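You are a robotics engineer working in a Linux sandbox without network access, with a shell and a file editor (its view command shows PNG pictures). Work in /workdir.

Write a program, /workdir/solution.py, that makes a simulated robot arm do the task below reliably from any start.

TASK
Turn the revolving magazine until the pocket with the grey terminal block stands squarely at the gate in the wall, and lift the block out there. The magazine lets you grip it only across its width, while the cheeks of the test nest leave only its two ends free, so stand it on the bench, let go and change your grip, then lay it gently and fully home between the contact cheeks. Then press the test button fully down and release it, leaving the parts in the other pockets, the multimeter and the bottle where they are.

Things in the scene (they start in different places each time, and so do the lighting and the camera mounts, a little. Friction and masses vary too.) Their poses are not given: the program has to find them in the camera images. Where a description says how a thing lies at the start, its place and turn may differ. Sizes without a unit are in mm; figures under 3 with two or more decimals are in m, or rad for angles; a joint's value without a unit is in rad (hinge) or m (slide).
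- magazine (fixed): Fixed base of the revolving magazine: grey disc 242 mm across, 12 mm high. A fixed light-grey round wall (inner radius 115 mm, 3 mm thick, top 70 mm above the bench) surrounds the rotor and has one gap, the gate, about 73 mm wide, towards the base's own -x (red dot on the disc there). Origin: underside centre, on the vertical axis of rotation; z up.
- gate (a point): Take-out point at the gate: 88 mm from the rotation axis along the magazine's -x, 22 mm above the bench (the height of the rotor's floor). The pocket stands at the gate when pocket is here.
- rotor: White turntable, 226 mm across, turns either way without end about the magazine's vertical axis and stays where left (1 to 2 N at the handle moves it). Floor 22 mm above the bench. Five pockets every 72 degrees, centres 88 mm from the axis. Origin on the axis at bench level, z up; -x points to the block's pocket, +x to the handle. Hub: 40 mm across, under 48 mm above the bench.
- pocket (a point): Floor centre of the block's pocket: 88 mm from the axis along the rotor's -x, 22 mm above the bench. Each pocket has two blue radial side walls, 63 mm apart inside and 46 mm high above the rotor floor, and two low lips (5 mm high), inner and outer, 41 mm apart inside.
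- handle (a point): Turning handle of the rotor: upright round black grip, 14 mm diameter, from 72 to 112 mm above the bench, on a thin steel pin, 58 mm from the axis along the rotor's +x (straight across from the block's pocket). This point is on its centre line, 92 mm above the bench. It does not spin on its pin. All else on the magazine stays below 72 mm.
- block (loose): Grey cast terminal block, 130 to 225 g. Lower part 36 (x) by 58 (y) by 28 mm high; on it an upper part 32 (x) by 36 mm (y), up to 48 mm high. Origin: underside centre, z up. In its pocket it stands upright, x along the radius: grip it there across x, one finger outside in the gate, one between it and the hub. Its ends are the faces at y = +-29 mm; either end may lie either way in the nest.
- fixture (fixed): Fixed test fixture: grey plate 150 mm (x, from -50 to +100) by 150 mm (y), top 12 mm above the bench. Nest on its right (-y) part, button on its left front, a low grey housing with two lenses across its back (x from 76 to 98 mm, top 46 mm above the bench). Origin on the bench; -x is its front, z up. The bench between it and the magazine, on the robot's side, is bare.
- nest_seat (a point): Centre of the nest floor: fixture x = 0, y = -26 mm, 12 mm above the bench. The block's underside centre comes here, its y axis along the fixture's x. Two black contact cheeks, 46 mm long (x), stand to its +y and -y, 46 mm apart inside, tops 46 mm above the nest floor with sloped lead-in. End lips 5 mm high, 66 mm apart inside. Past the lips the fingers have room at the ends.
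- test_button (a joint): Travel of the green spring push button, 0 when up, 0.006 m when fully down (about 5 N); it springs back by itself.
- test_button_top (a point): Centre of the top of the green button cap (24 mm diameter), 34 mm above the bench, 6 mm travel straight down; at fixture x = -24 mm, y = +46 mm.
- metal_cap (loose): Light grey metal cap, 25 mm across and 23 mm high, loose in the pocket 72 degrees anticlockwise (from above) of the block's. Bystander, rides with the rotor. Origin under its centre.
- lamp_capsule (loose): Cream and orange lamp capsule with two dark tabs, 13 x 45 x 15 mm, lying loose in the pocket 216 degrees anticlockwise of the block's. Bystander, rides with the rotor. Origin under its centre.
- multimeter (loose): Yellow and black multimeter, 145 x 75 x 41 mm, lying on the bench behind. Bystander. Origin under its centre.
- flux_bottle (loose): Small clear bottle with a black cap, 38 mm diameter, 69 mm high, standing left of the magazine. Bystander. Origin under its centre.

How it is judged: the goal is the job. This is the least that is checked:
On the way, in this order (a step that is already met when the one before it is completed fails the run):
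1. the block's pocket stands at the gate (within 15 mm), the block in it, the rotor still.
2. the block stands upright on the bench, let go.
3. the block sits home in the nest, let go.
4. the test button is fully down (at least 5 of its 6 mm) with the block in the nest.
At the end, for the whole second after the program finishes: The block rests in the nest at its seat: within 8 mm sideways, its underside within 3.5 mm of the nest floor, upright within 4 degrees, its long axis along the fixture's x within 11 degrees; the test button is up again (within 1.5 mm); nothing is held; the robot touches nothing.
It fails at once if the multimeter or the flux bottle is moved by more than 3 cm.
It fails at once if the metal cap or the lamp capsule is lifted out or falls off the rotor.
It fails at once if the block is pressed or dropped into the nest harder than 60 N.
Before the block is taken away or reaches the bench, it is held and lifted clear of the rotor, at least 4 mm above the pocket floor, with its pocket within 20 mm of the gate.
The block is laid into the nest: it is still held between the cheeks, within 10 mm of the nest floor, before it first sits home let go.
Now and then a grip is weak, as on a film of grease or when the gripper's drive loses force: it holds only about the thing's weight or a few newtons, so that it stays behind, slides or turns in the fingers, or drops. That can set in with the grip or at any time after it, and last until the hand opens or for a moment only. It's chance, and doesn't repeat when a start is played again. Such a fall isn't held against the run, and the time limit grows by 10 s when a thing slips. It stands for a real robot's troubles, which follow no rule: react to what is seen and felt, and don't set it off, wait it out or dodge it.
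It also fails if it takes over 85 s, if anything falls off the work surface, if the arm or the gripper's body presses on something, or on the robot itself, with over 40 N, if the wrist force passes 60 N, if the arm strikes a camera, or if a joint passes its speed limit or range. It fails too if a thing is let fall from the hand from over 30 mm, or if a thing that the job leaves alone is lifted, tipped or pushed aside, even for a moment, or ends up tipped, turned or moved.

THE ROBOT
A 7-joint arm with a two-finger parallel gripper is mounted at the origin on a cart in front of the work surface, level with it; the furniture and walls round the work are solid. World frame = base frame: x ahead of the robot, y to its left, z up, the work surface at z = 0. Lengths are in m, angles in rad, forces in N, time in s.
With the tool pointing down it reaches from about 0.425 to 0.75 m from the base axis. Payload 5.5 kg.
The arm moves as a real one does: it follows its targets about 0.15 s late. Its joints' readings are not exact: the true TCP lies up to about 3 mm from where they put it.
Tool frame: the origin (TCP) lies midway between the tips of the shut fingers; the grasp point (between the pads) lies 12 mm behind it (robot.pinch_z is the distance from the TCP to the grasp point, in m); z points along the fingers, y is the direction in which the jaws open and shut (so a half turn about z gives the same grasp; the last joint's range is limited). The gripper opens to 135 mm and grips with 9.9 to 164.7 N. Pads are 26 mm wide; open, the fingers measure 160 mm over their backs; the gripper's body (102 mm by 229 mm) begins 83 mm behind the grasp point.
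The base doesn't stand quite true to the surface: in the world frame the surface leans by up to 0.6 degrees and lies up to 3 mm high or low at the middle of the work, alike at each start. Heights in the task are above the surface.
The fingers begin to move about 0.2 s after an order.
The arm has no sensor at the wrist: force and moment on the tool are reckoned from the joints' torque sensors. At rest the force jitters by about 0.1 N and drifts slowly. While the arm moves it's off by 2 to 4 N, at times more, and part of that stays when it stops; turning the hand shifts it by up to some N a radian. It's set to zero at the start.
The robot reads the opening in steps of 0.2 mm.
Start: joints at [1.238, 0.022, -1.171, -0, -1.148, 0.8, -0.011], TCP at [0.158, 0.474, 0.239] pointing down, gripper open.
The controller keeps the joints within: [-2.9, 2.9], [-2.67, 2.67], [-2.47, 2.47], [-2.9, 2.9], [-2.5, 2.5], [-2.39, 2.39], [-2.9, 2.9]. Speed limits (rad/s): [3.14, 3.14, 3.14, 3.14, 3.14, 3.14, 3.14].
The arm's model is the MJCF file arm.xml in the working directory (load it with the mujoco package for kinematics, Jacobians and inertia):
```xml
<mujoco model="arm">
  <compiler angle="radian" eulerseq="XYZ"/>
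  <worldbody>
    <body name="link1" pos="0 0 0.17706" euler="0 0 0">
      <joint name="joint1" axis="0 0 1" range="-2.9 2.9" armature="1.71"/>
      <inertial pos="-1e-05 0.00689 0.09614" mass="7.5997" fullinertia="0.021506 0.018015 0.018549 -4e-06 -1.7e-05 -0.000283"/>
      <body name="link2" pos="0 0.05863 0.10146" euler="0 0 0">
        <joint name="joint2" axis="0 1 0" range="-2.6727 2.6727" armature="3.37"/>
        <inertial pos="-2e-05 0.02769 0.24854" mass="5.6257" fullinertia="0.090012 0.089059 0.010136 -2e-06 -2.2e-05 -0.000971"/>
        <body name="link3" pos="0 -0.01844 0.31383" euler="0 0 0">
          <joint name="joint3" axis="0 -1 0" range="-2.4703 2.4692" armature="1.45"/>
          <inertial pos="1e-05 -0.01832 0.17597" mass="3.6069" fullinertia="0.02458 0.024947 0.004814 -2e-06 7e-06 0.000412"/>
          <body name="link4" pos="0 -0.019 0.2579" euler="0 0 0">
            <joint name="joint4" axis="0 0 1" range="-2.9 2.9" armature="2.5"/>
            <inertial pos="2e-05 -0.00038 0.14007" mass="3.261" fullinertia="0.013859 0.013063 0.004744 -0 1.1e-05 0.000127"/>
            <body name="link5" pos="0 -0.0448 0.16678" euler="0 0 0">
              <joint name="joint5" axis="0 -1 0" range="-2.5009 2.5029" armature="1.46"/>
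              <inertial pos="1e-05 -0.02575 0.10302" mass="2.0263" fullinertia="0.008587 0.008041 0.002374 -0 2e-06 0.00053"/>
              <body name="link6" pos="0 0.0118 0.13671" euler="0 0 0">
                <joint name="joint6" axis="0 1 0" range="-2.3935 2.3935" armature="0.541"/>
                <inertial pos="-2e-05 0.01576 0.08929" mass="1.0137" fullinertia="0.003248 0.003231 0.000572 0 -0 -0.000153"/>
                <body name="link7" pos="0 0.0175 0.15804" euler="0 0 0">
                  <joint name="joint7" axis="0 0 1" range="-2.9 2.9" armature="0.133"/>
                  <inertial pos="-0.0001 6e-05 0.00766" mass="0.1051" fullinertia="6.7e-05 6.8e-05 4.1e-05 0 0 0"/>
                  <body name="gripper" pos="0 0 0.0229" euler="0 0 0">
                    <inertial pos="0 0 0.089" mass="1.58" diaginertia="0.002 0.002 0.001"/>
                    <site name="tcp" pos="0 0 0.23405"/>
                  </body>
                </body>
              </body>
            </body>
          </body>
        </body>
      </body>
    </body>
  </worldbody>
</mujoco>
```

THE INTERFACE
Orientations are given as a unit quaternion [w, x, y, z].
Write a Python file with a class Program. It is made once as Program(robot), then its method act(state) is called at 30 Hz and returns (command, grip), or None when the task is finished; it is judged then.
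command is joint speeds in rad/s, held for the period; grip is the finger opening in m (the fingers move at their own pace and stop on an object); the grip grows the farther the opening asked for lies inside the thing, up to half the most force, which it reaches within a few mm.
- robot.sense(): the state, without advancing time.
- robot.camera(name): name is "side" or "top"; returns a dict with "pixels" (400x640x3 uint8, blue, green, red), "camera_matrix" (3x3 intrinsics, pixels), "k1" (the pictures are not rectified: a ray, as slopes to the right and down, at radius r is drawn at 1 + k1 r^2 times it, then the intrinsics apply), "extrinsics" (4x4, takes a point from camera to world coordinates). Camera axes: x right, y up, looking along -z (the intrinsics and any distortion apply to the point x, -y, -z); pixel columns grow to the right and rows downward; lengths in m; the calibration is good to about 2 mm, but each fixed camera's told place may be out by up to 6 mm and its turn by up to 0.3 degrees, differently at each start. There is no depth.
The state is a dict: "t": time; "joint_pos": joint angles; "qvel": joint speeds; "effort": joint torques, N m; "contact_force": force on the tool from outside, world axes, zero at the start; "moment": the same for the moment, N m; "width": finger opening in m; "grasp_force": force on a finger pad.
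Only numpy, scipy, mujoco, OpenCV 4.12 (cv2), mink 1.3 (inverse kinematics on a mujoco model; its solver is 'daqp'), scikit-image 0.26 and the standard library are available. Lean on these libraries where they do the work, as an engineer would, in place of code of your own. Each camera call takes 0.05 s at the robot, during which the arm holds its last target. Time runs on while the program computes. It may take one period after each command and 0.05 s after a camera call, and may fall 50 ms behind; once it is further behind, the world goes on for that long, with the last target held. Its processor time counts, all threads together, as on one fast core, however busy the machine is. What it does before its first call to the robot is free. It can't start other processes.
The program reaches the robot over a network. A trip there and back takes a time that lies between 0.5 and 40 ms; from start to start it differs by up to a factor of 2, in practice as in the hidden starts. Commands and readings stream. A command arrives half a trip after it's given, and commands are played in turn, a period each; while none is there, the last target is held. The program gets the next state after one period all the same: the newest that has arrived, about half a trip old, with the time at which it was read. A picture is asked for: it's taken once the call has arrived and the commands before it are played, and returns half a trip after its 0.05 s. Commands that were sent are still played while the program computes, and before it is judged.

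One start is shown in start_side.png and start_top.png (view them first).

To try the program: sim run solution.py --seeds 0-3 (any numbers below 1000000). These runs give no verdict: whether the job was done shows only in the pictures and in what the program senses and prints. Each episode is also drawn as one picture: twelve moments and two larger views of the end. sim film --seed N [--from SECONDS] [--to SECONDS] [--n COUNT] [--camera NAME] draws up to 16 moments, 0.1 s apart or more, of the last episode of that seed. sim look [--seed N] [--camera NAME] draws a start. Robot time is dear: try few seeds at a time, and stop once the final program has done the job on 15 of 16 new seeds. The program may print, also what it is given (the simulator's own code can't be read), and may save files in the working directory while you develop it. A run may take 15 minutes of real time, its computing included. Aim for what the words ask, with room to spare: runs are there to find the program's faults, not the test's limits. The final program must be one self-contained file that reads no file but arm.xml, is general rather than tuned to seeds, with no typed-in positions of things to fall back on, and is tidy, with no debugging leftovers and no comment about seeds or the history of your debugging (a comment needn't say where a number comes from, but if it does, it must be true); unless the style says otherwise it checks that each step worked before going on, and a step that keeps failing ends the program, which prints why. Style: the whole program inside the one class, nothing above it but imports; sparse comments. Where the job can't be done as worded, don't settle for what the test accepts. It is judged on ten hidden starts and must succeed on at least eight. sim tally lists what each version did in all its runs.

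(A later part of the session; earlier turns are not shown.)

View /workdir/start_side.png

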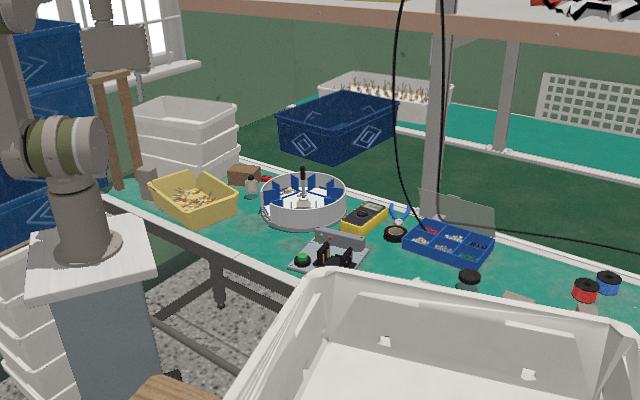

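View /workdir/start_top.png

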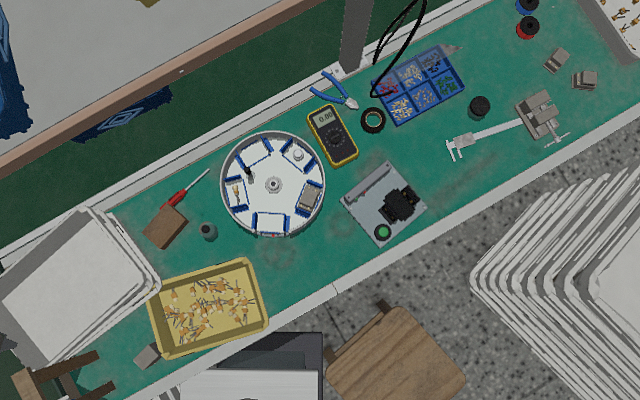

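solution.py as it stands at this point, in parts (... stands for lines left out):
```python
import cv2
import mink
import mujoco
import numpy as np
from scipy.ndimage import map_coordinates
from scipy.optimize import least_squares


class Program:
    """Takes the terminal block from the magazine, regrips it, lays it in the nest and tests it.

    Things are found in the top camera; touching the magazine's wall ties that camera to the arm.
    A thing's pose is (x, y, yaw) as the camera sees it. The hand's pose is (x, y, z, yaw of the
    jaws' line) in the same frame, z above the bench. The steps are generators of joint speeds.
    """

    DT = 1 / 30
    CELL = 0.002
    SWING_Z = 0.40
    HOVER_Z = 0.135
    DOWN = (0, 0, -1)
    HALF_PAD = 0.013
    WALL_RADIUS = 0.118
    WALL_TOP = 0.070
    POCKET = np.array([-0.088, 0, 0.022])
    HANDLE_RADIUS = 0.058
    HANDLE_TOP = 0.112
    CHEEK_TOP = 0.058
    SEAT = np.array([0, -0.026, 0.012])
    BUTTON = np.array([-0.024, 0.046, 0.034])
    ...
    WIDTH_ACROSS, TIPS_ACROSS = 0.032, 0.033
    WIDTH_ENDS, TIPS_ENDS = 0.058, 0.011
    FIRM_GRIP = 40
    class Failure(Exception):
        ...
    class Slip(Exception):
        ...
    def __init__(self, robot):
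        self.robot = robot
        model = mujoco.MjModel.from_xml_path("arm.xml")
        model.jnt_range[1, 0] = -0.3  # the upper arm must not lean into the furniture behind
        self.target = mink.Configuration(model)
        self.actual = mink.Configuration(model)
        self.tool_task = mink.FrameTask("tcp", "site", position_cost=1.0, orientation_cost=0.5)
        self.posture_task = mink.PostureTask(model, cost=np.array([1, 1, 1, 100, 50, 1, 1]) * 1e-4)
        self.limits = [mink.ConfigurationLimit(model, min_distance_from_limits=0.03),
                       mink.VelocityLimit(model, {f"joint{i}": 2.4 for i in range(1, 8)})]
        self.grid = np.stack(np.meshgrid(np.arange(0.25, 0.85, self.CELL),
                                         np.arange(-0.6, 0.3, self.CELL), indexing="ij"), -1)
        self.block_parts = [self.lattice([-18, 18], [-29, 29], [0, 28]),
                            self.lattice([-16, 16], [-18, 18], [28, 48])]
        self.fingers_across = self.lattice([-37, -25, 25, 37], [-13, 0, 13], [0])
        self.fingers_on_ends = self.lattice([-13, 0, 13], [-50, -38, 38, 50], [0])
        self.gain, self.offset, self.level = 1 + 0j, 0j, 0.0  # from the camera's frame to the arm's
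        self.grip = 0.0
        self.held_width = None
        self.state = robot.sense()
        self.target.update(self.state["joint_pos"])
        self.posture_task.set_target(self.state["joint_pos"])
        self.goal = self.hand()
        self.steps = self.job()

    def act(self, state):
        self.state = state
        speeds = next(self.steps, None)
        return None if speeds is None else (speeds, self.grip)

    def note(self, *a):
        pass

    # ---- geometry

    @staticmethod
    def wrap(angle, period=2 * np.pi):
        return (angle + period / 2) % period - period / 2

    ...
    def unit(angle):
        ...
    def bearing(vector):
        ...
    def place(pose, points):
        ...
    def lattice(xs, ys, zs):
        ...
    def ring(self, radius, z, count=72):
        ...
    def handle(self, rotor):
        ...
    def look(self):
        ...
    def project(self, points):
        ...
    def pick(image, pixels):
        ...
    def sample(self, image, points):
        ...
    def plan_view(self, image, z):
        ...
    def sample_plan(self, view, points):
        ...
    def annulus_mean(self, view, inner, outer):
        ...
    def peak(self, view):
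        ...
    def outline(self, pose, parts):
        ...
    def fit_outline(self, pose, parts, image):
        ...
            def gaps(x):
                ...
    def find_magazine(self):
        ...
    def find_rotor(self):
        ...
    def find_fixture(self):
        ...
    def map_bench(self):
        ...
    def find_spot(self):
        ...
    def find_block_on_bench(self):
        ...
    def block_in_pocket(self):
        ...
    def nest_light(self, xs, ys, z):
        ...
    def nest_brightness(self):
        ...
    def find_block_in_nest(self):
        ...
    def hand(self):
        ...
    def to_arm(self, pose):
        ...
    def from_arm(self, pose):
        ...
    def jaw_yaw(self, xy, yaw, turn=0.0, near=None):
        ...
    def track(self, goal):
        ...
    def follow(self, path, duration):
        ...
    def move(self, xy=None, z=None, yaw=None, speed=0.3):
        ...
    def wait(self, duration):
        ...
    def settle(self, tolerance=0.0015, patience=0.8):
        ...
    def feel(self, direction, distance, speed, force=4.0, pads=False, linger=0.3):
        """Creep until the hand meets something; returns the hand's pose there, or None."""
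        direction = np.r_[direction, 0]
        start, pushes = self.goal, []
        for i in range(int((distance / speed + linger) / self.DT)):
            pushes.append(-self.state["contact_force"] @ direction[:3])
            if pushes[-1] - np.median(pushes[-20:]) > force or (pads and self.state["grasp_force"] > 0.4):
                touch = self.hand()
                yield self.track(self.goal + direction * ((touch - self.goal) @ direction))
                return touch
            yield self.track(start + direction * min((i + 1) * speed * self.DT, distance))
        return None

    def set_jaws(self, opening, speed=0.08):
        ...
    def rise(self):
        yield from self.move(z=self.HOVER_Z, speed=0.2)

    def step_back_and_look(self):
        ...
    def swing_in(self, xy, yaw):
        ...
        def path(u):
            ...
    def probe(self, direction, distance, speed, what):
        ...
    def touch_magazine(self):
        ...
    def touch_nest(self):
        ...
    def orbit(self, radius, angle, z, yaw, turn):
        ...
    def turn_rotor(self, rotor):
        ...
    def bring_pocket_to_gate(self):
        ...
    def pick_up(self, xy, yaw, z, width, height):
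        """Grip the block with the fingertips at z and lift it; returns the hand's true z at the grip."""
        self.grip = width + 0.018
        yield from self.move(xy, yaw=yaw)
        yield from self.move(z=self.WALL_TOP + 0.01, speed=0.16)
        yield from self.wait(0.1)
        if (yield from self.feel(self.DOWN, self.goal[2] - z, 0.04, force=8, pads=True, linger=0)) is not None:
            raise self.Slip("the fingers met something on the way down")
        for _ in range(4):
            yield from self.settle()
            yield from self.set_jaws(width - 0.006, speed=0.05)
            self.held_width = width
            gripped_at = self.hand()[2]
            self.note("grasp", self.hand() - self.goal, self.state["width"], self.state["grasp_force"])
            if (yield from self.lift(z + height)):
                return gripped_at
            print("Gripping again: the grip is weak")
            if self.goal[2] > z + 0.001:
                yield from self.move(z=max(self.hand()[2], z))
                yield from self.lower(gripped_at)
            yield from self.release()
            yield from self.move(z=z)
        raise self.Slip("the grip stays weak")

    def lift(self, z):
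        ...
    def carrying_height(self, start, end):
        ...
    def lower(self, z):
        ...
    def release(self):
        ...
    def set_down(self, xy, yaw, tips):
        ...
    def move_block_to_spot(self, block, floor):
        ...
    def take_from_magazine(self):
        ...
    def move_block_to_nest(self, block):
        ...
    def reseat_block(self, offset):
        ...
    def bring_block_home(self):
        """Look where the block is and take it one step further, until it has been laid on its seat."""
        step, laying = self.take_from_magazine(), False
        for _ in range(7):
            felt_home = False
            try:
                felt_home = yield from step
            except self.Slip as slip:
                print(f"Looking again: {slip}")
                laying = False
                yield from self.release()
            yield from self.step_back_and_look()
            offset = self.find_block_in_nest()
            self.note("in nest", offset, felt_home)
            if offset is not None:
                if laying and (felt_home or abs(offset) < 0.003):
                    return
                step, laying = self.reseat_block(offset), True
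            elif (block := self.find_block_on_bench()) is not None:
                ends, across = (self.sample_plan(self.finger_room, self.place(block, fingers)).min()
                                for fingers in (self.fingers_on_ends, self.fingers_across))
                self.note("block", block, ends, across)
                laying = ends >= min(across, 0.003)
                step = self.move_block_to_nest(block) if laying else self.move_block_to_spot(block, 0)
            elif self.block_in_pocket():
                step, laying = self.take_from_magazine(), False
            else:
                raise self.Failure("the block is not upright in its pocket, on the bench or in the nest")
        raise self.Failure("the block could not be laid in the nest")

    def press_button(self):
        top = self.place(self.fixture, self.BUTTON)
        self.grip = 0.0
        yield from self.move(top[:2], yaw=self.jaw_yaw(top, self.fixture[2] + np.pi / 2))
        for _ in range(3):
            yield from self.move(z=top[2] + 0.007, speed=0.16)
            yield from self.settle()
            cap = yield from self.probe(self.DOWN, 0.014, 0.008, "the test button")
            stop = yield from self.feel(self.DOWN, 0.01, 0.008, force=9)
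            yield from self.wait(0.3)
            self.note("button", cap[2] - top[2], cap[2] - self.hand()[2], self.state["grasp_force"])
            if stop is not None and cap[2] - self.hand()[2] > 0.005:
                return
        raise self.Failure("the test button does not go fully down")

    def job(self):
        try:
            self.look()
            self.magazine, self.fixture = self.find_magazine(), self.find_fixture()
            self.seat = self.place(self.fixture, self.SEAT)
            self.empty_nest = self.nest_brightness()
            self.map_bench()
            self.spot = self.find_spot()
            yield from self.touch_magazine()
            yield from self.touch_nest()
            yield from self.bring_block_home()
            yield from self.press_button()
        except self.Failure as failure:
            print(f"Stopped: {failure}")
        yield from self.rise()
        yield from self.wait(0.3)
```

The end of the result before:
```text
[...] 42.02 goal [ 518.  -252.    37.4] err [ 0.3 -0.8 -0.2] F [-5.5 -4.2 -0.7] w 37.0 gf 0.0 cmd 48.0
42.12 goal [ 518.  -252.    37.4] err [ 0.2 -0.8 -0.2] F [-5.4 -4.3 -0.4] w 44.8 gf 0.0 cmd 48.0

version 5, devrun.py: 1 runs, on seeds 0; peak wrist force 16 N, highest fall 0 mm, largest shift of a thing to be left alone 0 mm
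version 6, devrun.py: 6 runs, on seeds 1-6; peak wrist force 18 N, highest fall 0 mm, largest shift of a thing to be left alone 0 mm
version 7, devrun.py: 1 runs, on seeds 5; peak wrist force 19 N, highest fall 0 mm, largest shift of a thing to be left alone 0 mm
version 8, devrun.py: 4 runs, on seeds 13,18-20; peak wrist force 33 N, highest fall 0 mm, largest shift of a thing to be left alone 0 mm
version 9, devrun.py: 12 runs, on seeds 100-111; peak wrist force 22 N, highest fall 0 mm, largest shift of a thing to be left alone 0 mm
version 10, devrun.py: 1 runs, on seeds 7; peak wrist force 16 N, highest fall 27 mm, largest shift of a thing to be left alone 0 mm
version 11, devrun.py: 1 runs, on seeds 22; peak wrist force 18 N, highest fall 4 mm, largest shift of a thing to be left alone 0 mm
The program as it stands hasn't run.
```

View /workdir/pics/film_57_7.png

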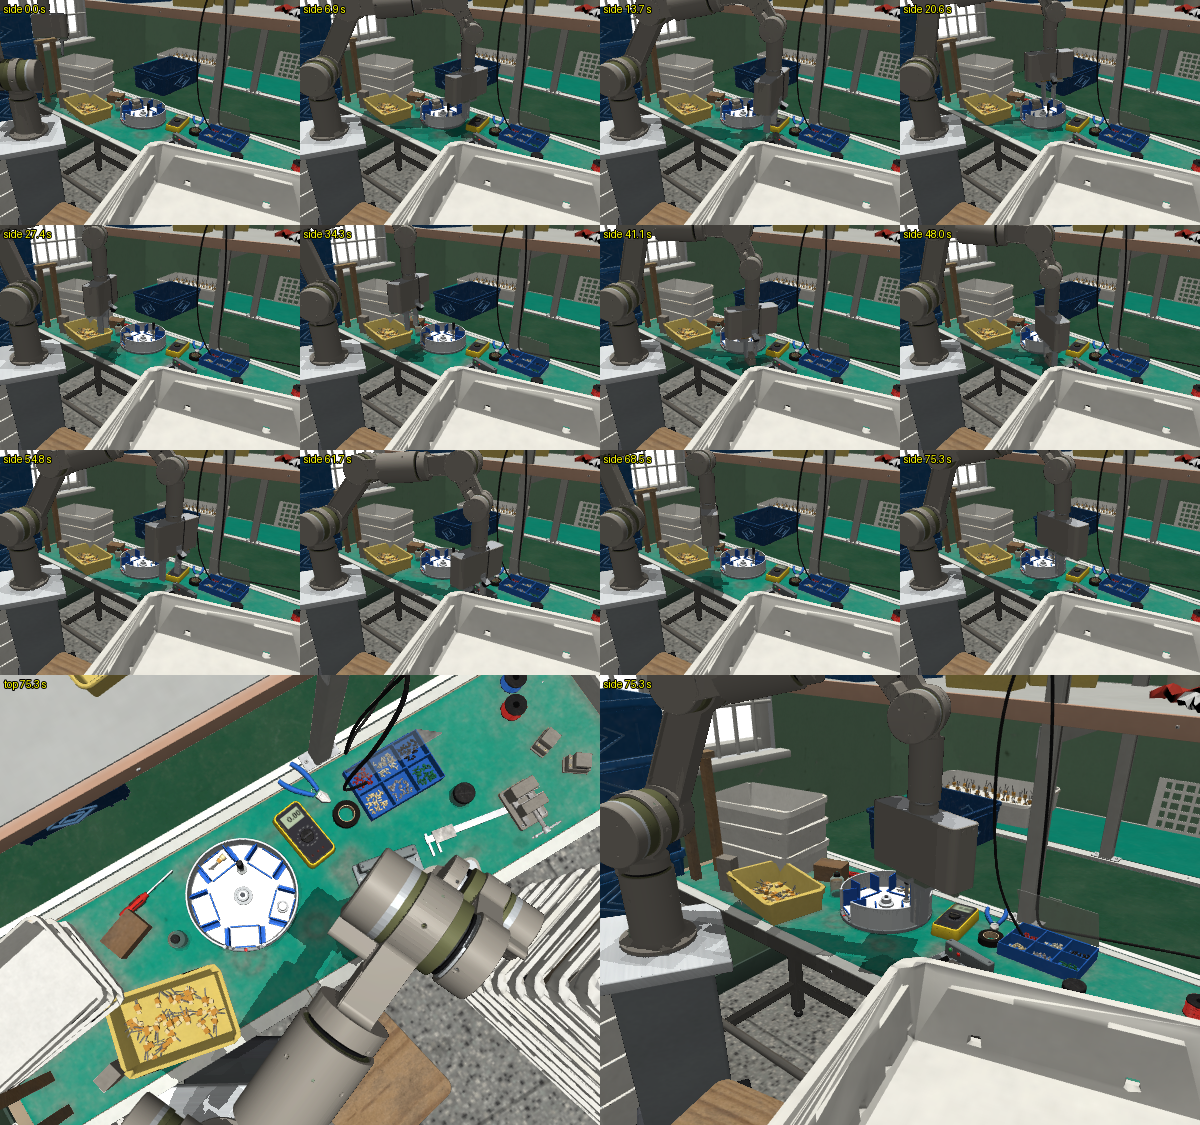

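```bash
cd /workdir; cp solution.py solution_notes.py; python - <<'E'
import re
s=open('solution.py').read()
s=s.replace('''    def note(self, *a):
        pass

''','')
s=re.sub(r'^ *self\.note\(.*\n','',s,flags=re.M)
s=s.replace("range(int((distance / speed + linger) / self.DT))","range(int(np.ceil((distance / speed + linger) / self.DT)))")
s=s.replace("yield from self.move(z=self.HOVER_Z, speed=0.2)","yield from self.move(z=max(self.goal[2], self.HOVER_Z), speed=0.2)")
s=s.replace('''    Things are found in the top camera; touching the magazine's wall ties that camera to the arm.
''','''    Things are found in the top camera; touching the magazine and the nest ties it to the arm.
''')
s=s.replace('''                if laying and (felt_home or abs(offset) < 0.003):
                    return
''','''                if laying and (felt_home or abs(offset) < 0.003):
                    return offset
''')
s=s.replace('''            if stop is not None and cap[2] - self.hand()[2] > 0.005:
                return
''','''            travel = cap[2] - self.hand()[2]
            if stop is not None and travel > 0.005:
                return travel
''')
s=s.replace('''            yield from self.bring_block_home()
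            yield from self.press_button()
''','''            offset = yield from self.bring_block_home()
            travel = yield from self.press_button()
            print(f"Done: block {1000 * offset:+.1f} mm along the nest from its seat, "
                  f"button pressed {1000 * travel:.1f} mm")
''')
s=s.replace('''        self.held_width = None
        self.state''','''        self.held_width = None
        self.state''')
s=s.replace("returns the hand's true z at the grip","returns the hand's measured z at the grip")
open('solution.py','w').write(s)
E
cat solution.py; python -m pyflakes solution.py; awk 'length>120' solution.py
```

```text
import cv2
import mink
import mujoco
import numpy as np
from scipy.ndimage import map_coordinates
from scipy.optimize import least_squares


class Program:
    """Takes the terminal block from the magazine, regrips it, lays it in the nest and tests it.

    Things are found in the top camera; touching the magazine and the nest ties it to the arm.
    A thing's pose is (x, y, yaw) as the camera sees it. The hand's pose is (x, y, z, yaw of the
    jaws' line) in the same frame, z above the bench. The steps are generators of joint speeds.
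    """

    DT = 1 / 30
    CELL = 0.002
    SWING_Z = 0.40
    HOVER_Z = 0.135
    DOWN = (0, 0, -1)
    HALF_PAD = 0.013
    WALL_RADIUS = 0.118
    WALL_TOP = 0.070
    POCKET = np.array([-0.088, 0, 0.022])
    HANDLE_RADIUS = 0.058
    HANDLE_TOP = 0.112
    CHEEK_TOP = 0.058
    SEAT = np.array([0, -0.026, 0.012])
    BUTTON = np.array([-0.024, 0.046, 0.034])
    # The two grips: the block's width there, and the fingertips' height above its underside.
    WIDTH_ACROSS, TIPS_ACROSS = 0.032, 0.033
    WIDTH_ENDS, TIPS_ENDS = 0.058, 0.011
    FIRM_GRIP = 40

    class Failure(Exception):
        """The job cannot go on."""

    class Slip(Exception):
        """A grip went wrong; the block has to be looked for."""

    def __init__(self, robot):
        self.robot = robot
        model = mujoco.MjModel.from_xml_path("arm.xml")
        model.jnt_range[1, 0] = -0.3  # the upper arm must not lean into the furniture behind
        self.target = mink.Configuration(model)
        self.actual = mink.Configuration(model)
        self.tool_task = mink.FrameTask("tcp", "site", position_cost=1.0, orientation_cost=0.5)
        self.posture_task = mink.PostureTask(model, cost=np.array([1, 1, 1, 100, 50, 1, 1]) * 1e-4)
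        self.limits = [mink.ConfigurationLimit(model, min_distance_from_limits=0.03),
                       mink.VelocityLimit(model, {f"joint{i}": 2.4 for i in range(1, 8)})]
        self.grid = np.stack(np.meshgrid(np.arange(0.25, 0.85, self.CELL),
                                         np.arange(-0.6, 0.3, self.CELL), indexing="ij"), -1)
        self.block_parts = [self.lattice([-18, 18], [-29, 29], [0, 28]),
                            self.lattice([-16, 16], [-18, 18], [28, 48])]
        self.fingers_across = self.lattice([-37, -25, 25, 37], [-13, 0, 13], [0])
        self.fingers_on_ends = self.lattice([-13, 0, 13], [-50, -38, 38, 50], [0])
        self.gain, self.offset, self.level = 1 + 0j, 0j, 0.0  # from the camera's frame to the arm's
        self.grip = 0.0
        self.held_width = None
        self.state = robot.sense()
        self.target.update(self.state["joint_pos"])
        self.posture_task.set_target(self.state["joint_pos"])
        self.goal = self.hand()
        self.steps = self.job()

    def act(self, state):
        self.state = state
        speeds = next(self.steps, None)
        return None if speeds is None else (speeds, self.grip)

    # ---- geometry

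    @staticmethod
    def wrap(angle, period=2 * np.pi):
        return (angle + period / 2) % period - period / 2

    @staticmethod
    def unit(angle):
        return np.stack([np.cos(angle), np.sin(angle)], -1)

    @staticmethod
    def bearing(vector):
        return np.arctan2(vector[1], vector[0])

    @staticmethod
    def place(pose, points):
        """Points of a thing's own frame in the world."""
        c, s = np.cos(pose[2]), np.sin(pose[2])
        return np.asarray(points) @ [[c, s, 0], [-s, c, 0], [0, 0, 1]] + [pose[0], pose[1], 0]

    @staticmethod
    def lattice(xs, ys, zs):
        """All combinations of coordinates given in mm, as points in m."""
        return np.stack(np.meshgrid(xs, ys, zs, indexing="ij"), -1).reshape(-1, 3) / 1000

    def ring(self, radius, z, count=72):
        return np.c_[radius * self.unit(np.arange(count) * 2 * np.pi / count), np.full(count, z)]

    def handle(self, rotor):
        return self.magazine[:2] + self.HANDLE_RADIUS * self.unit(rotor)

    # ---- vision

    def look(self):
        self.picture = self.robot.camera("top")
        b, g, r = cv2.split(self.picture["pixels"].astype(np.float32))
        self.light = (b + g + r) / 3
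        self.green = g - r
        self.mat = np.clip((g - r) / (g + 10), 0, 0.4)
        self.blue = np.clip((b - (g + r) / 2) / (self.light + 20), 0, 0.8) * (b > g)
        self.red = r - np.maximum(g, b)
        self.lime = g - np.maximum(r, b)
        self.warm = (r - b) / (self.light + 20)

    def project(self, points):
        pose, k = self.picture["extrinsics"], self.picture["camera_matrix"]
        p = (points - pose[:3, 3]) @ pose[:3, :3]
        slope = p[..., :2] * [-1, 1] / p[..., 2:]
        slope *= 1 + self.picture["k1"] * (slope ** 2).sum(-1, keepdims=True)
        return slope * [k[0, 0], k[1, 1]] + k[:2, 2]

    @staticmethod
    def pick(image, pixels):
        return map_coordinates(image, [pixels[..., 1], pixels[..., 0]], order=1, mode="nearest")

    def sample(self, image, points):
        return self.pick(image, self.project(points))

    def plan_view(self, image, z):
        """The image resampled on the workspace grid at height z."""
        pixels = self.project(np.dstack([self.grid, np.full(self.grid.shape[:2], z)]))
        return cv2.remap(image, pixels.astype(np.float32), None, cv2.INTER_LINEAR)

    def sample_plan(self, view, points):
        return self.pick(view, ((points[..., :2] - self.grid[0, 0]) / self.CELL)[..., ::-1])

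    def annulus_mean(self, view, inner, outer):
        n = int(outer / self.CELL)
        radius = np.hypot(*np.mgrid[-n:n + 1, -n:n + 1]) * self.CELL
        kernel = ((radius >= inner) & (radius <= outer)).astype(np.float32)
        return cv2.filter2D(view, -1, kernel / kernel.sum())

    def peak(self, view):
        return self.grid[np.unravel_index(view.argmax(), view.shape)]

    def outline(self, pose, parts):
        """Points on the silhouette of convex parts, and its outward normals in the picture."""
        hulls, points, normals = [], [], []
        for part in parts:
            pixels = self.project(self.place(pose, part)).astype(np.float32)
            order = cv2.convexHull(pixels, returnPoints=False)[:, 0]
            hulls.append(pixels[order])
            for i, j in zip(order, np.roll(order, -1)):
                edge = pixels[j] - pixels[i]
                length = np.hypot(*edge)
                count = int(length / 1.5)
                for share in (np.arange(count) + 0.5) / max(count, 1):
                    points.append(part[i] + share * (part[j] - part[i]))
                    normals.append([edge[1] / length, -edge[0] / length])
        points, normals = np.array(points), np.array(normals)
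        outside = self.project(self.place(pose, points)) + 0.2 * normals
        keep = [all(cv2.pointPolygonTest(h, tuple(p), False) < 0 for h in hulls) for p in outside]
        return points[keep], normals[keep]

    def fit_outline(self, pose, parts, image):
        """Fit a silhouette to edges where the image rises outwards; also the share that agrees."""
        steps = np.arange(-3.5, 3.51, 0.125)
        image = cv2.GaussianBlur(image, (0, 0), 0.6)
        for _ in range(3):
            points, normals = self.outline(pose, parts)
            start = self.project(self.place(pose, points))
            line = start[:, None] + steps[:, None] * normals[:, None]
            rise = (self.pick(image, line + 0.7 * normals[:, None])
                    - self.pick(image, line - 0.7 * normals[:, None]))
            found = start + steps[rise.argmax(1), None] * normals
            strong = rise.max(1) > 0.3 * np.percentile(rise.max(1), 75)

            def gaps(x):
                return ((self.project(self.place(x, points)) - found) * normals).sum(1)

            # The fourth unknown is how far blur has moved all the edges outwards.
            pose = least_squares(lambda x: (gaps(x) + x[3]) * strong, np.r_[pose, 0], loss="soft_l1",
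                                 f_scale=0.3, x_scale=[0.002, 0.002, 0.03, 1], max_nfev=12).x[:3]
        return pose, np.mean(strong & (np.abs(gaps(pose)) < 1))

    def find_magazine(self):
        mat, blue = self.plan_view(self.mat, 0.05), self.plan_view(self.blue, 0.05)
        score = (self.annulus_mean(mat, 0.122, 0.134) - self.annulus_mean(mat, 0.104, 0.116)
                 - self.annulus_mean(mat, 0, 0.06))
        score *= self.annulus_mean(blue - mat, 0.07, 0.11) > -0.05
        drum = np.r_[self.ring(self.WALL_RADIUS, self.WALL_TOP), self.ring(0.121, 0.012), self.ring(0.121, 0)]
        pose, agreement = self.fit_outline(np.r_[self.peak(score), 0], [drum], self.green)
        count = 1440
        rim = np.stack([self.ring(r, 0.012, count) for r in np.arange(0.113, 0.1215, 0.001)])
        red = self.sample(self.red, rim + [*pose[:2], 0])
        if agreement < 0.5 or red.max() < 20:
            raise self.Failure("the magazine or its gate mark was not found")
        near = red.max(0).argmax() + np.arange(-20, 21)
        weight = np.clip(red[:, near % count] - 0.3 * red.max(), 0, None).sum(0)
        pose[2] = self.wrap(np.average(near, weights=weight) * 2 * np.pi / count + np.pi)
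        return pose

    def find_rotor(self):
        """Yaw of the rotor: the blue walls give it but for fifths of a turn, the handle the rest."""
        centre = self.magazine[:2]
        fifths = np.arange(5) * 2 * np.pi / 5
        walls = self.lattice(np.arange(-104, -70, 4), [-33, 33], np.arange(27, 68, 9))
        walls = np.concatenate([self.place([0, 0, a], walls) for a in fifths])
        angles = np.radians(np.arange(0, 72, 0.25))
        blue = cv2.GaussianBlur(self.blue, (0, 0), 0.8)
        score = self.sample(blue, np.stack([self.place([*centre, a], walls) for a in angles])).mean(1)
        weight = np.clip(score - 0.8 * score.max(), 0, None)
        angles = np.angle(weight @ np.exp(5j * angles)) / 5 + fifths
        handle = self.lattice([55, 58, 61], [-3, 0, 3], [95, 110])
        light = [self.sample(self.light, self.place([*centre, a], handle)).mean() for a in angles]
        if min(light) > 0.75 * np.median(light):
            raise self.Failure("the rotor's handle was not found")
        return angles[np.argmin(light)]

    def find_fixture(self):
        lime, light = self.plan_view(self.lime, 0.034), self.plan_view(self.light, 0.03)
        button = self.peak(self.annulus_mean(lime, 0, 0.01) - 2 * np.abs(self.annulus_mean(lime, 0.014, 0.018))
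                           - 0.3 * self.annulus_mean(light, 0.014, 0.018))
        plate = self.lattice(np.arange(-45, 96, 10), np.arange(-70, 71, 10), [12])
        nest = self.lattice([-20, 0, 20], [-46, -26, -6], [12])
        poses = [np.r_[button - self.place([0, 0, a], self.BUTTON)[:2], a]
                 for a in np.radians(np.arange(-180, 180, 1.5))]
        pose = min(poses, key=lambda p: self.sample(self.mat, self.place(p, plate)).mean()
                   + self.sample(self.light, self.place(p, nest)).mean() / 255)
        parts = [self.lattice([-50, 100], [-75, 75], [0, 12]), self.lattice([76, 98], [-68, 68], [12, 46])]
        pose, agreement = self.fit_outline(pose, parts, self.green)
        if agreement < 0.5:
            raise self.Failure("the fixture was not found")
        return pose

    def map_bench(self):
        """Distance maps: to the end of the bare mat, and to the things that stand on the bench."""
        self.bare = cv2.GaussianBlur(self.plan_view(self.mat, 0), (0, 0), 1)
        bare = (self.bare > 0.25 * np.percentile(self.bare, 85)).astype(np.uint8)
        bare = cv2.morphologyEx(bare, cv2.MORPH_OPEN, np.ones((3, 3), np.uint8))
        bare = cv2.morphologyEx(bare, cv2.MORPH_CLOSE, np.ones((3, 3), np.uint8))
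        radius = np.linalg.norm(self.grid - self.magazine[:2], axis=-1)
        _, labels = cv2.connectedComponents(bare)
        touching = labels[(radius < 0.13) & (bare > 0)]
        bare = np.isin(labels, np.flatnonzero(np.bincount(touching) > 30)).astype(np.uint8)
        bench = cv2.fillConvexPoly(np.zeros_like(bare), cv2.convexHull(cv2.findNonZero(bare)), 1)
        bench = cv2.erode(bench, np.ones((5, 5), np.uint8))
        clear = ((bare > 0) | (bench == 0)) & (radius > self.WALL_RADIUS)
        self.mat_room = cv2.distanceTransform(bare, cv2.DIST_L2, 5) * self.CELL
        self.finger_room = cv2.distanceTransform(clear.astype(np.uint8), cv2.DIST_L2, 5) * self.CELL

    def find_spot(self):
        """A pose on the bare bench, on the way to the nest, with room for the fingers of both grips."""
        places = self.grid[::2, ::2][self.mat_room[::2, ::2] > 0.02]
        ends = [self.place(self.magazine, self.POCKET)[:2], self.seat[:2]]
        way = sum(np.hypot(*(places - end).T) for end in ends)
        reach = np.hypot(*places.T)
        usable = ((way < 0.7) & (reach > 0.41) & (reach < np.hypot(*self.magazine[:2]) + 0.05)
                  & (np.hypot(*(places - self.handle(self.magazine[2])).T) > 0.15))
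        places, way = places[usable], way[usable]
        block = self.lattice([-18, 0, 18], [-29, 0, 29], [0])
        fingers = np.r_[self.fingers_across, self.fingers_on_ends]
        turns = np.radians(np.arange(-90, 90, 10))
        mat, gap = (np.array([self.sample_plan(room, places[:, None] + self.place(
            [0, 0, self.magazine[2] + turn], points)[:, :2]).min(1) for turn in turns])
            for room, points in ((self.mat_room, block), (self.finger_room, fingers)))
        room = np.minimum(mat, gap)
        if not (room > 0.004).any():
            raise self.Failure("there is no bare bench to stand the block on")
        score = (15 * np.minimum(room, 0.006) + np.minimum(room, 0.02) + 0.5 * np.minimum(mat, 0.04)
                 - 0.12 * way - 0.002 * np.abs(turns)[:, None])
        i, j = np.unravel_index(score.argmax(), score.shape)
        return np.r_[places[j], self.magazine[2] + turns[i]]

    def find_block_on_bench(self):
        """Pose of the block standing on the mat, or None."""
        now = cv2.GaussianBlur(self.plan_view(self.mat, 0), (0, 0), 1)
        covered = ((now < 0.35 * self.bare) & (self.mat_room > 0.003)).astype(np.uint8)
        covered = cv2.morphologyEx(covered, cv2.MORPH_OPEN, np.ones((5, 5), np.uint8))
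        count, labels, stats, _ = cv2.connectedComponentsWithStats(covered)
        best, best_agreement = None, 0.6
        for label in range(1, count):
            if not 0.001 < stats[label, cv2.CC_STAT_AREA] * self.CELL ** 2 < 0.004:
                continue
            centre, _, angle = cv2.minAreaRect(self.grid[labels == label].astype(np.float32))
            eye = self.picture["extrinsics"][:3, 3]
            centre = centre + (eye[:2] - centre) * 0.02 / eye[2]
            for yaw in np.radians([angle, angle + 90]):
                pose, agreement = self.fit_outline(np.r_[centre, yaw], self.block_parts, self.green)
                if agreement > best_agreement:
                    best, best_agreement = pose, agreement
        return best

    def block_in_pocket(self):
< truncated lines 296-364 >
... value in ((slice(2), xy), (2, z), (3, yaw)):
            if value is not None:
                end[index] = value
        distance, turn = np.linalg.norm((end - start)[:3]), abs(end[3] - start[3])
        duration = max(distance / speed + 0.3, turn / 1.2 + 0.1)
        yield from self.follow(lambda u: start + u * (end - start), duration)

    def wait(self, duration):
        for _ in range(int(duration / self.DT)):
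            yield self.track(self.goal)

    def settle(self, tolerance=0.0015, patience=0.8):
        yield from self.wait(0.2)
        for _ in range(int(patience / self.DT)):
            if np.linalg.norm((self.hand() - self.goal)[:3]) < tolerance:
                return
            yield self.track(self.goal)

    def feel(self, direction, distance, speed, force=4.0, pads=False, linger=0.3):
        """Creep until the hand meets something; returns the hand's pose there, or None."""
        direction = np.r_[direction, 0]
        start, pushes = self.goal, []
        for i in range(int(np.ceil((distance / speed + linger) / self.DT))):
            pushes.append(-self.state["contact_force"] @ direction[:3])
            if pushes[-1] - np.median(pushes[-20:]) > force or (pads and self.state["grasp_force"] > 0.4):
                touch = self.hand()
                yield self.track(self.goal + direction * ((touch - self.goal) @ direction))
                return touch
            yield self.track(start + direction * min((i + 1) * speed * self.DT, distance))
        return None

    def set_jaws(self, opening, speed=0.08):
        self.grip = self.state["width"]
        while self.grip != opening:
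            self.grip = float(np.clip(opening, self.grip - speed * self.DT, self.grip + speed * self.DT))
            yield self.track(self.goal)
        yield from self.wait(0.35)

    def rise(self):
        yield from self.move(z=max(self.goal[2], self.HOVER_Z), speed=0.2)

    def step_back_and_look(self):
        azimuth = self.bearing(self.magazine[:2] + self.fixture[:2])
        xy = 0.33 * self.unit(azimuth)
        yield from self.rise()
        yield from self.move(xy, yaw=self.jaw_yaw(xy, azimuth + np.pi / 2))
        yield from self.wait(0.15)
        self.look()

    # ---- calibration

    def swing_in(self, xy, yaw):
        """From the start, high over the things stacked on the bench."""
        yield from self.move(z=self.SWING_Z)
        start = np.array([np.hypot(*self.goal[:2]), self.bearing(self.goal), self.goal[3]])
        end = np.array([np.hypot(*xy), self.bearing(xy), yaw])

        def path(u):
            radius, azimuth, jaws = start + u * (end - start)
            return np.r_[radius * self.unit(azimuth), self.SWING_Z - 0.15 * u ** 6, jaws]

        yield from self.follow(path, abs(end[1] - start[1]) / 0.9 + 0.2)

    def probe(self, direction, distance, speed, what):
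        yield from self.wait(0.1)
        touch = yield from self.feel(direction, distance, speed, force=6, pads=True)
        if touch is None:
            raise self.Failure(f"{what} was not felt where the camera shows it")
        return touch

    def touch_magazine(self):
        """Touch the wall from two sides and from above: gives the camera's offset and the bench's level."""
        centre, reach = self.magazine[:2], self.WALL_RADIUS + self.HALF_PAD
        angles = self.magazine[2] + np.pi + np.radians([35, 120])
        sides = self.unit(angles)
        xy, z = centre + (reach + 0.02) * sides[0], self.WALL_TOP - 0.013
        yaw = self.jaw_yaw(xy, angles[0] + np.pi / 2, angles[1] - angles[0], self.bearing(xy) + 1)
        yield from self.swing_in(xy, yaw)
        yield from self.move(z=z, speed=0.2)
        first = yield from self.probe([*-sides[0], 0], 0.04, 0.022, "the magazine's wall")
        yield from self.move(xy)
        yield from self.follow(lambda u: self.orbit(reach + 0.02, angles[0], z, yaw, u * (angles[1] - angles[0])), 1.5)
        second = yield from self.probe([*-sides[1], 0], 0.04, 0.022, "the magazine's wall")
        error = np.linalg.solve(sides, (([first[:2], second[:2]] - centre) * sides).sum(1) - reach)
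        yield from self.move(second[:2] + 0.005 * sides[1])
        yield from self.move(z=self.WALL_TOP + 0.008)
        yield from self.move(centre + error + (self.WALL_RADIUS + 0.006) * sides[1])
        top = yield from self.probe(self.DOWN, 0.018, 0.01, "the top of the magazine's wall")
        self.offset, self.level = complex(*error), top[2] - self.WALL_TOP
        self.goal = self.from_arm(self.goal)

    def touch_nest(self):
        """Touch a cheek's end and its inner face: gives the camera's turn and scale."""
        self.grip, z = 0.068, 0.046
        along, across = self.unit(self.fixture[2]), self.unit(self.fixture[2] + np.pi / 2)
        seat = self.seat[:2]
        self.nest_yaw = self.jaw_yaw(seat, self.fixture[2], near=self.bearing(seat) + np.pi / 2)
        yield from self.move(z=0.1, speed=0.15)
        yield from self.move(seat + 0.026 * across, yaw=self.nest_yaw)
        yield from self.move(z=z, speed=0.12)
        end = yield from self.probe([*along, 0], 0.02, 0.018, "the end of the nest's cheek")
        error = along * ((end[:2] - seat) @ along - (self.state["width"] / 2 - 0.023))
        yield from self.move(seat + error + 0.026 * across)
        yield from self.move(seat + error)
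        yield from self.set_jaws(0.015, speed=0.2)
        face = yield from self.probe([*across, 0], 0.02, 0.018, "the face of the nest's cheek")
        yield from self.move(face[:2] - 0.005 * across)
        error += across * ((face[:2] - seat) @ across - (0.023 - self.HALF_PAD))
        goal, pivot = self.to_arm(self.goal), complex(*self.magazine[:2])
        self.gain = 1 + complex(*error) / (complex(*seat) - pivot)
        self.offset += (1 - self.gain) * pivot
        self.goal = self.from_arm(goal)

    # ---- the job

    def orbit(self, radius, angle, z, yaw, turn):
        """The hand's pose after going round the magazine's axis by a turn."""
        return np.r_[self.magazine[:2] + radius * self.unit(angle + turn), z, yaw + turn]

    def turn_rotor(self, rotor):
        """Lead the handle round between jaws that stay just clear of it, since it does not spin."""
        z, play = 0.086, 0.001
        turn = self.wrap(self.magazine[2] - rotor)
        yaw = self.jaw_yaw(self.magazine, rotor + np.pi / 2, turn)
        yield from self.rise()
        self.grip = 0.04
        yield from self.move(self.handle(rotor), yaw=yaw)
        yield from self.move(z=z, speed=0.12)
        yield from self.set_jaws(0.014 + 2 * play)
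        turn += np.sign(turn) * play / self.HANDLE_RADIUS
        yield from self.follow(lambda u: self.orbit(self.HANDLE_RADIUS, rotor, z, yaw, u * turn),
                               abs(turn) / 0.9 + 0.6)
        yield from self.settle(patience=0.3)
        yield from self.set_jaws(0.036)

    def bring_pocket_to_gate(self):
        rotor, tries = self.find_rotor(), 0
        while abs(self.wrap(rotor - self.magazine[2])) > np.radians(2.5):
            if (tries := tries + 1) > 3:
                raise self.Failure("the pocket will not stand at the gate")
            yield from self.turn_rotor(rotor)
            yield from self.step_back_and_look()
            rotor = self.find_rotor()
        return rotor

    def pick_up(self, xy, yaw, z, width, height):
        """Grip the block with the fingertips at z and lift it; returns the hand's measured z at the grip."""
        self.grip = width + 0.018
        yield from self.move(xy, yaw=yaw)
        yield from self.move(z=self.WALL_TOP + 0.01, speed=0.16)
        yield from self.wait(0.1)
        if (yield from self.feel(self.DOWN, self.goal[2] - z, 0.04, force=8, pads=True, linger=0)) is not None:
            raise self.Slip("the fingers met something on the way down")
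        for _ in range(4):
            yield from self.settle()
            yield from self.set_jaws(width - 0.006, speed=0.05)
            self.held_width = width
            gripped_at = self.hand()[2]
            if (yield from self.lift(z + height)):
                return gripped_at
            print("Gripping again: the grip is weak")
            if self.goal[2] > z + 0.001:
                yield from self.move(z=max(self.hand()[2], z))
                yield from self.lower(gripped_at)
            yield from self.release()
            yield from self.move(z=z)
        raise self.Slip("the grip stays weak")

    def lift(self, z):
        """Lift for as long as the grip is firm; returns whether the hand got there."""
        for speeds in self.move(z=z, speed=0.13):
            yield speeds
            if self.state["grasp_force"] < self.FIRM_GRIP:
                return False
        return True

    def carrying_height(self, start, end):
        """Above what lies on the way, with room for the block to slide down in the fingers."""
        way = np.linspace(start[:2], end[:2], 30)
        top = self.CHEEK_TOP
        if np.hypot(*(way - self.magazine[:2]).T).min() < self.WALL_RADIUS + 0.035:
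            top = self.WALL_TOP
        if np.hypot(*(way - self.handle(self.magazine[2])).T).min() < 0.065:
            top = self.HANDLE_TOP
        return top + 0.017

    def lower(self, z):
        """Lower the block until it is felt to stand; returns how far above z the hand is then."""
        if (yield from self.feel(self.DOWN, max(self.goal[2] - z - 0.012, 0), 0.03, force=7, linger=0)) is None:
            yield from self.feel(self.DOWN, self.goal[2] - z + 0.005, 0.011)
        return self.hand()[2] - z

    def release(self):
        if self.held_width:
            opening, self.held_width = self.held_width + 0.016, None
            yield from self.set_jaws(opening)

    def set_down(self, xy, yaw, tips):
        yield from self.move(xy, yaw=yaw, speed=0.2)
        yield from self.move(z=tips + 0.025, speed=0.15)
        yield from self.wait(0.1)
        yield from self.lower(tips)
        yield from self.release()

    def move_block_to_spot(self, block, floor):
        turn = self.wrap(self.spot[2] - block[2], np.pi)
        yaw = self.jaw_yaw(block, block[2], turn)
        yield from self.pick_up(block[:2], yaw, floor + self.TIPS_ACROSS, self.WIDTH_ACROSS,
                                self.carrying_height(block, self.spot) - floor)
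        yield from self.set_down(self.spot[:2], yaw + turn, self.TIPS_ACROSS)

    def take_from_magazine(self):
        rotor = yield from self.bring_pocket_to_gate()
        pocket = self.place([*self.magazine[:2], rotor], self.POCKET)
        yield from self.move_block_to_spot(np.r_[pocket[:2], rotor], pocket[2])

    def move_block_to_nest(self, block):
        """Returns whether the block was felt to stand on the nest's floor."""
        yaw = self.jaw_yaw(block, block[2] + np.pi / 2, near=self.nest_yaw)
        tips = yield from self.pick_up(block[:2], yaw, self.TIPS_ENDS, self.WIDTH_ENDS,
                                       self.carrying_height(block, self.seat))
        z = self.goal[2]
        yield from self.move(self.seat[:2], yaw=self.nest_yaw, speed=0.2)
        yield from self.wait(0.2)
        gap = yield from self.lower(self.seat[2] + tips)
        if gap > 0.02:
            yield from self.move(z=z, speed=0.13)
            yield from self.set_down(block[:2], yaw, tips)
            raise self.Slip("the block caught on the cheeks")
        yield from self.release()
        return -0.004 < gap < 0.002

    def reseat_block(self, offset):
        """Lift the block a little inside the nest and lay it down; returns whether it was felt to stand."""
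        xy = self.seat[:2] + offset * self.unit(self.fixture[2])
        z = yield from self.pick_up(xy, self.nest_yaw, self.seat[2] + self.TIPS_ENDS + 0.003, self.WIDTH_ENDS, 0.01)
        yield from self.move(self.seat[:2])
        yield from self.settle()
        gap = yield from self.lower(z - 0.002)
        yield from self.release()
        return -0.004 < gap < 0.004

    def bring_block_home(self):
        """Look where the block is and take it one step further, until it has been laid on its seat."""
        step, laying = self.take_from_magazine(), False
        for _ in range(7):
            felt_home = False
            try:
                felt_home = yield from step
            except self.Slip as slip:
                print(f"Looking again: {slip}")
                laying = False
                yield from self.release()
            yield from self.step_back_and_look()
            offset = self.find_block_in_nest()
            if offset is not None:
                if laying and (felt_home or abs(offset) < 0.003):
                    return offset
                step, laying = self.reseat_block(offset), True
            elif (block := self.find_block_on_bench()) is not None:
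                ends, across = (self.sample_plan(self.finger_room, self.place(block, fingers)).min()
                                for fingers in (self.fingers_on_ends, self.fingers_across))
                laying = ends >= min(across, 0.003)
                step = self.move_block_to_nest(block) if laying else self.move_block_to_spot(block, 0)
            elif self.block_in_pocket():
                step, laying = self.take_from_magazine(), False
            else:
                raise self.Failure("the block is not upright in its pocket, on the bench or in the nest")
        raise self.Failure("the block could not be laid in the nest")

    def press_button(self):
        top = self.place(self.fixture, self.BUTTON)
        self.grip = 0.0
        yield from self.move(top[:2], yaw=self.jaw_yaw(top, self.fixture[2] + np.pi / 2))
        for _ in range(3):
            yield from self.move(z=top[2] + 0.007, speed=0.16)
            yield from self.settle()
            cap = yield from self.probe(self.DOWN, 0.014, 0.008, "the test button")
            stop = yield from self.feel(self.DOWN, 0.01, 0.008, force=9)
            yield from self.wait(0.3)
            travel = cap[2] - self.hand()[2]
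            if stop is not None and travel > 0.005:
                return travel
        raise self.Failure("the test button does not go fully down")

    def job(self):
        try:
            self.look()
            self.magazine, self.fixture = self.find_magazine(), self.find_fixture()
            self.seat = self.place(self.fixture, self.SEAT)
            self.empty_nest = self.nest_brightness()
            self.map_bench()
            self.spot = self.find_spot()
            yield from self.touch_magazine()
            yield from self.touch_nest()
            offset = yield from self.bring_block_home()
            travel = yield from self.press_button()
            print(f"Done: block {1000 * offset:+.1f} mm along the nest from its seat, "
                  f"button pressed {1000 * travel:.1f} mm")
        except self.Failure as failure:
            print(f"Stopped: {failure}")
        yield from self.rise()
        yield from self.wait(0.3)
```

```bash
cd /workdir; sim run solution.py --seeds 200-215 | grep -v printed; sim tally | tail -3
```

```text
seed 200: ran (60.68 s, 0.1 s of it while the program computed)
  peaks (forces smoothed over 0.04 s; joint_speed as a share of its limit): {'wrist_N': 18.64, 'joint_speed': 0.74}
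    Done: block -0.2 mm along the nest from its seat, button pressed 6.0 mm
seed 201: ran (58.04 s, 0.17 s of it while the program computed)
  peaks (forces smoothed over 0.04 s; joint_speed as a share of its limit): {'wrist_N': 26.12, 'joint_speed': 0.76}
    Done: block -0.5 mm along the nest from its seat, button pressed 6.0 mm
seed 202: ran (56.01 s, 0.1 s of it while the program computed)
  peaks (forces smoothed over 0.04 s; joint_speed as a share of its limit): {'wrist_N': 18.41, 'joint_speed': 0.69}
    Done: block +0.2 mm along the nest from its seat, button pressed 6.2 mm
seed 203: stopped at 22.28 s: the force at the wrist passed 60 N (22.28 s, 0.15 s of it while the program computed)
  peaks (forces smoothed over 0.04 s; joint_speed as a share of its limit): {'wrist_N': 66.0, 'joint_speed': 0.62}
seed 204: ran (59.39 s, 0.22 s of it while the program computed)
  peaks (forces smoothed over 0.04 s; joint_speed as a share of its limit): {'wrist_N': 17.85, 'joint_speed': 0.74}
    Done: block -0.2 mm along the nest from its seat, button pressed 6.1 mm
seed 205: ran (56.54 s, 0.07 s of it while the program computed)
  peaks (forces smoothed over 0.04 s; joint_speed as a share of its limit): {'wrist_N': 17.41, 'joint_speed': 0.76}
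    Done: block -0.1 mm along the nest from its seat, button pressed 6.1 mm
seed 206: ran (58.7 s, 0.09 s of it while the program computed)
  peaks (forces smoothed over 0.04 s; joint_speed as a share of its limit): {'wrist_N': 15.36, 'joint_speed': 0.73}
    Done: block -1.4 mm along the nest from its seat, button pressed 6.0 mm
seed 207: ran (57.63 s, 0.16 s of it while the program computed)
  peaks (forces smoothed over 0.04 s; joint_speed as a share of its limit): {'wrist_N': 18.49, 'joint_speed': 0.72}
    Done: block -1.1 mm along the nest from its seat, button pressed 6.1 mm
seed 208: ran (59.48 s, 0.21 s of it while the program computed)
  peaks (forces smoothed over 0.04 s; joint_speed as a share of its limit): {'wrist_N': 16.79, 'joint_speed': 0.75}
    Done: block +0.1 mm along the nest from its seat, button pressed 6.1 mm
seed 209: ran (59.2 s, 0.12 s of it while the program computed)
  peaks (forces smoothed over 0.04 s; joint_speed as a share of its limit): {'wrist_N': 15.35, 'joint_speed': 0.75}
    Done: block +0.0 mm along the nest from its seat, button pressed 6.1 mm
seed 210: ran (59.58 s, 0.1 s of it while the program computed)
  peaks (forces smoothed over 0.04 s; joint_speed as a share of its limit): {'wrist_N': 15.83, 'joint_speed': 0.75}
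    Done: block +0.1 mm along the nest from its seat, button pressed 6.0 mm
seed 211: ran (57.85 s, 0.17 s of it while the program computed)
  peaks (forces smoothed over 0.04 s; joint_speed as a share of its limit): {'wrist_N': 17.82, 'joint_speed': 0.76}
    Done: block -0.1 mm along the nest from its seat, button pressed 6.1 mm
seed 212: ran (60.79 s, 0.16 s of it while the program computed)
  peaks (forces smoothed over 0.04 s; joint_speed as a share of its limit): {'wrist_N': 18.04, 'joint_speed': 0.75}
    Done: block -2.4 mm along the nest from its seat, button pressed 6.1 mm
seed 213: ran (58.27 s, 0.16 s of it while the program computed)
  peaks (forces smoothed over 0.04 s; joint_speed as a share of its limit): {'wrist_N': 15.45, 'joint_speed': 0.76}
    Done: block +0.6 mm along the nest from its seat, button pressed 6.0 mm
seed 214: ran (56.97 s, 0.19 s of it while the program computed)
  peaks (forces smoothed over 0.04 s; joint_speed as a share of its limit): {'wrist_N': 16.17, 'joint_speed': 0.69}
    Done: block -1.1 mm along the nest from its seat, button pressed 6.1 mm
seed 215: ran (60.53 s, 0.25 s of it while the program computed)
  peaks (forces smoothed over 0.04 s; joint_speed as a share of its limit): {'wrist_N': 17.08, 'joint_speed': 0.75}
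    Done: block +0.6 mm along the nest from its seat, button pressed 6.2 mm
seed 200 drawn, picture: /workdir/pics/film_74_200.png
seed 201 drawn, picture: /workdir/pics/film_74_201.png
seed 202 drawn, picture: /workdir/pics/film_74_202.png
seed 203 drawn, picture: /workdir/pics/film_74_203.png
seed 204 drawn, picture: /workdir/pics/film_74_204.png
seed 205 drawn, picture: /workdir/pics/film_74_205.png
seed 206 drawn, picture: /workdir/pics/film_74_206.png
seed 207 drawn, picture: /workdir/pics/film_74_207.png
seed 208 drawn, picture: /workdir/pics/film_74_208.png
seed 209 drawn, picture: /workdir/pics/film_74_209.png
seed 210 drawn, picture: /workdir/pics/film_74_210.png
seed 211 drawn, picture: /workdir/pics/film_74_211.png
seed 212 drawn, picture: /workdir/pics/film_74_212.png
seed 213 drawn, picture: /workdir/pics/film_74_213.png
seed 214 drawn, picture: /workdir/pics/film_74_214.png
seed 215 drawn, picture: /workdir/pics/film_74_215.png
16 run
version 10, devrun.py: 1 runs, on seeds 7; peak wrist force 16 N, highest fall 27 mm, largest shift of a thing to be left alone 0 mm
version 11, devrun.py: 1 runs, on seeds 22; peak wrist force 18 N, highest fall 4 mm, largest shift of a thing to be left alone 0 mm
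version 12, solution.py as it stands: 16 runs, on seeds 200-215; peak wrist force 66 N, highest fall 0 mm, largest shift of a thing to be left alone 0 mm
```

```bash
cd /workdir; sim film --seed 203 --from 17.5 --to 22.3 --n 12 --camera side; sim look --seed 203 --camera top
```

View /workdir/pics/film_74_203.png

```text
picture: /workdir/pics/part_0_203.png
picture: /workdir/pics/look_2.png
```

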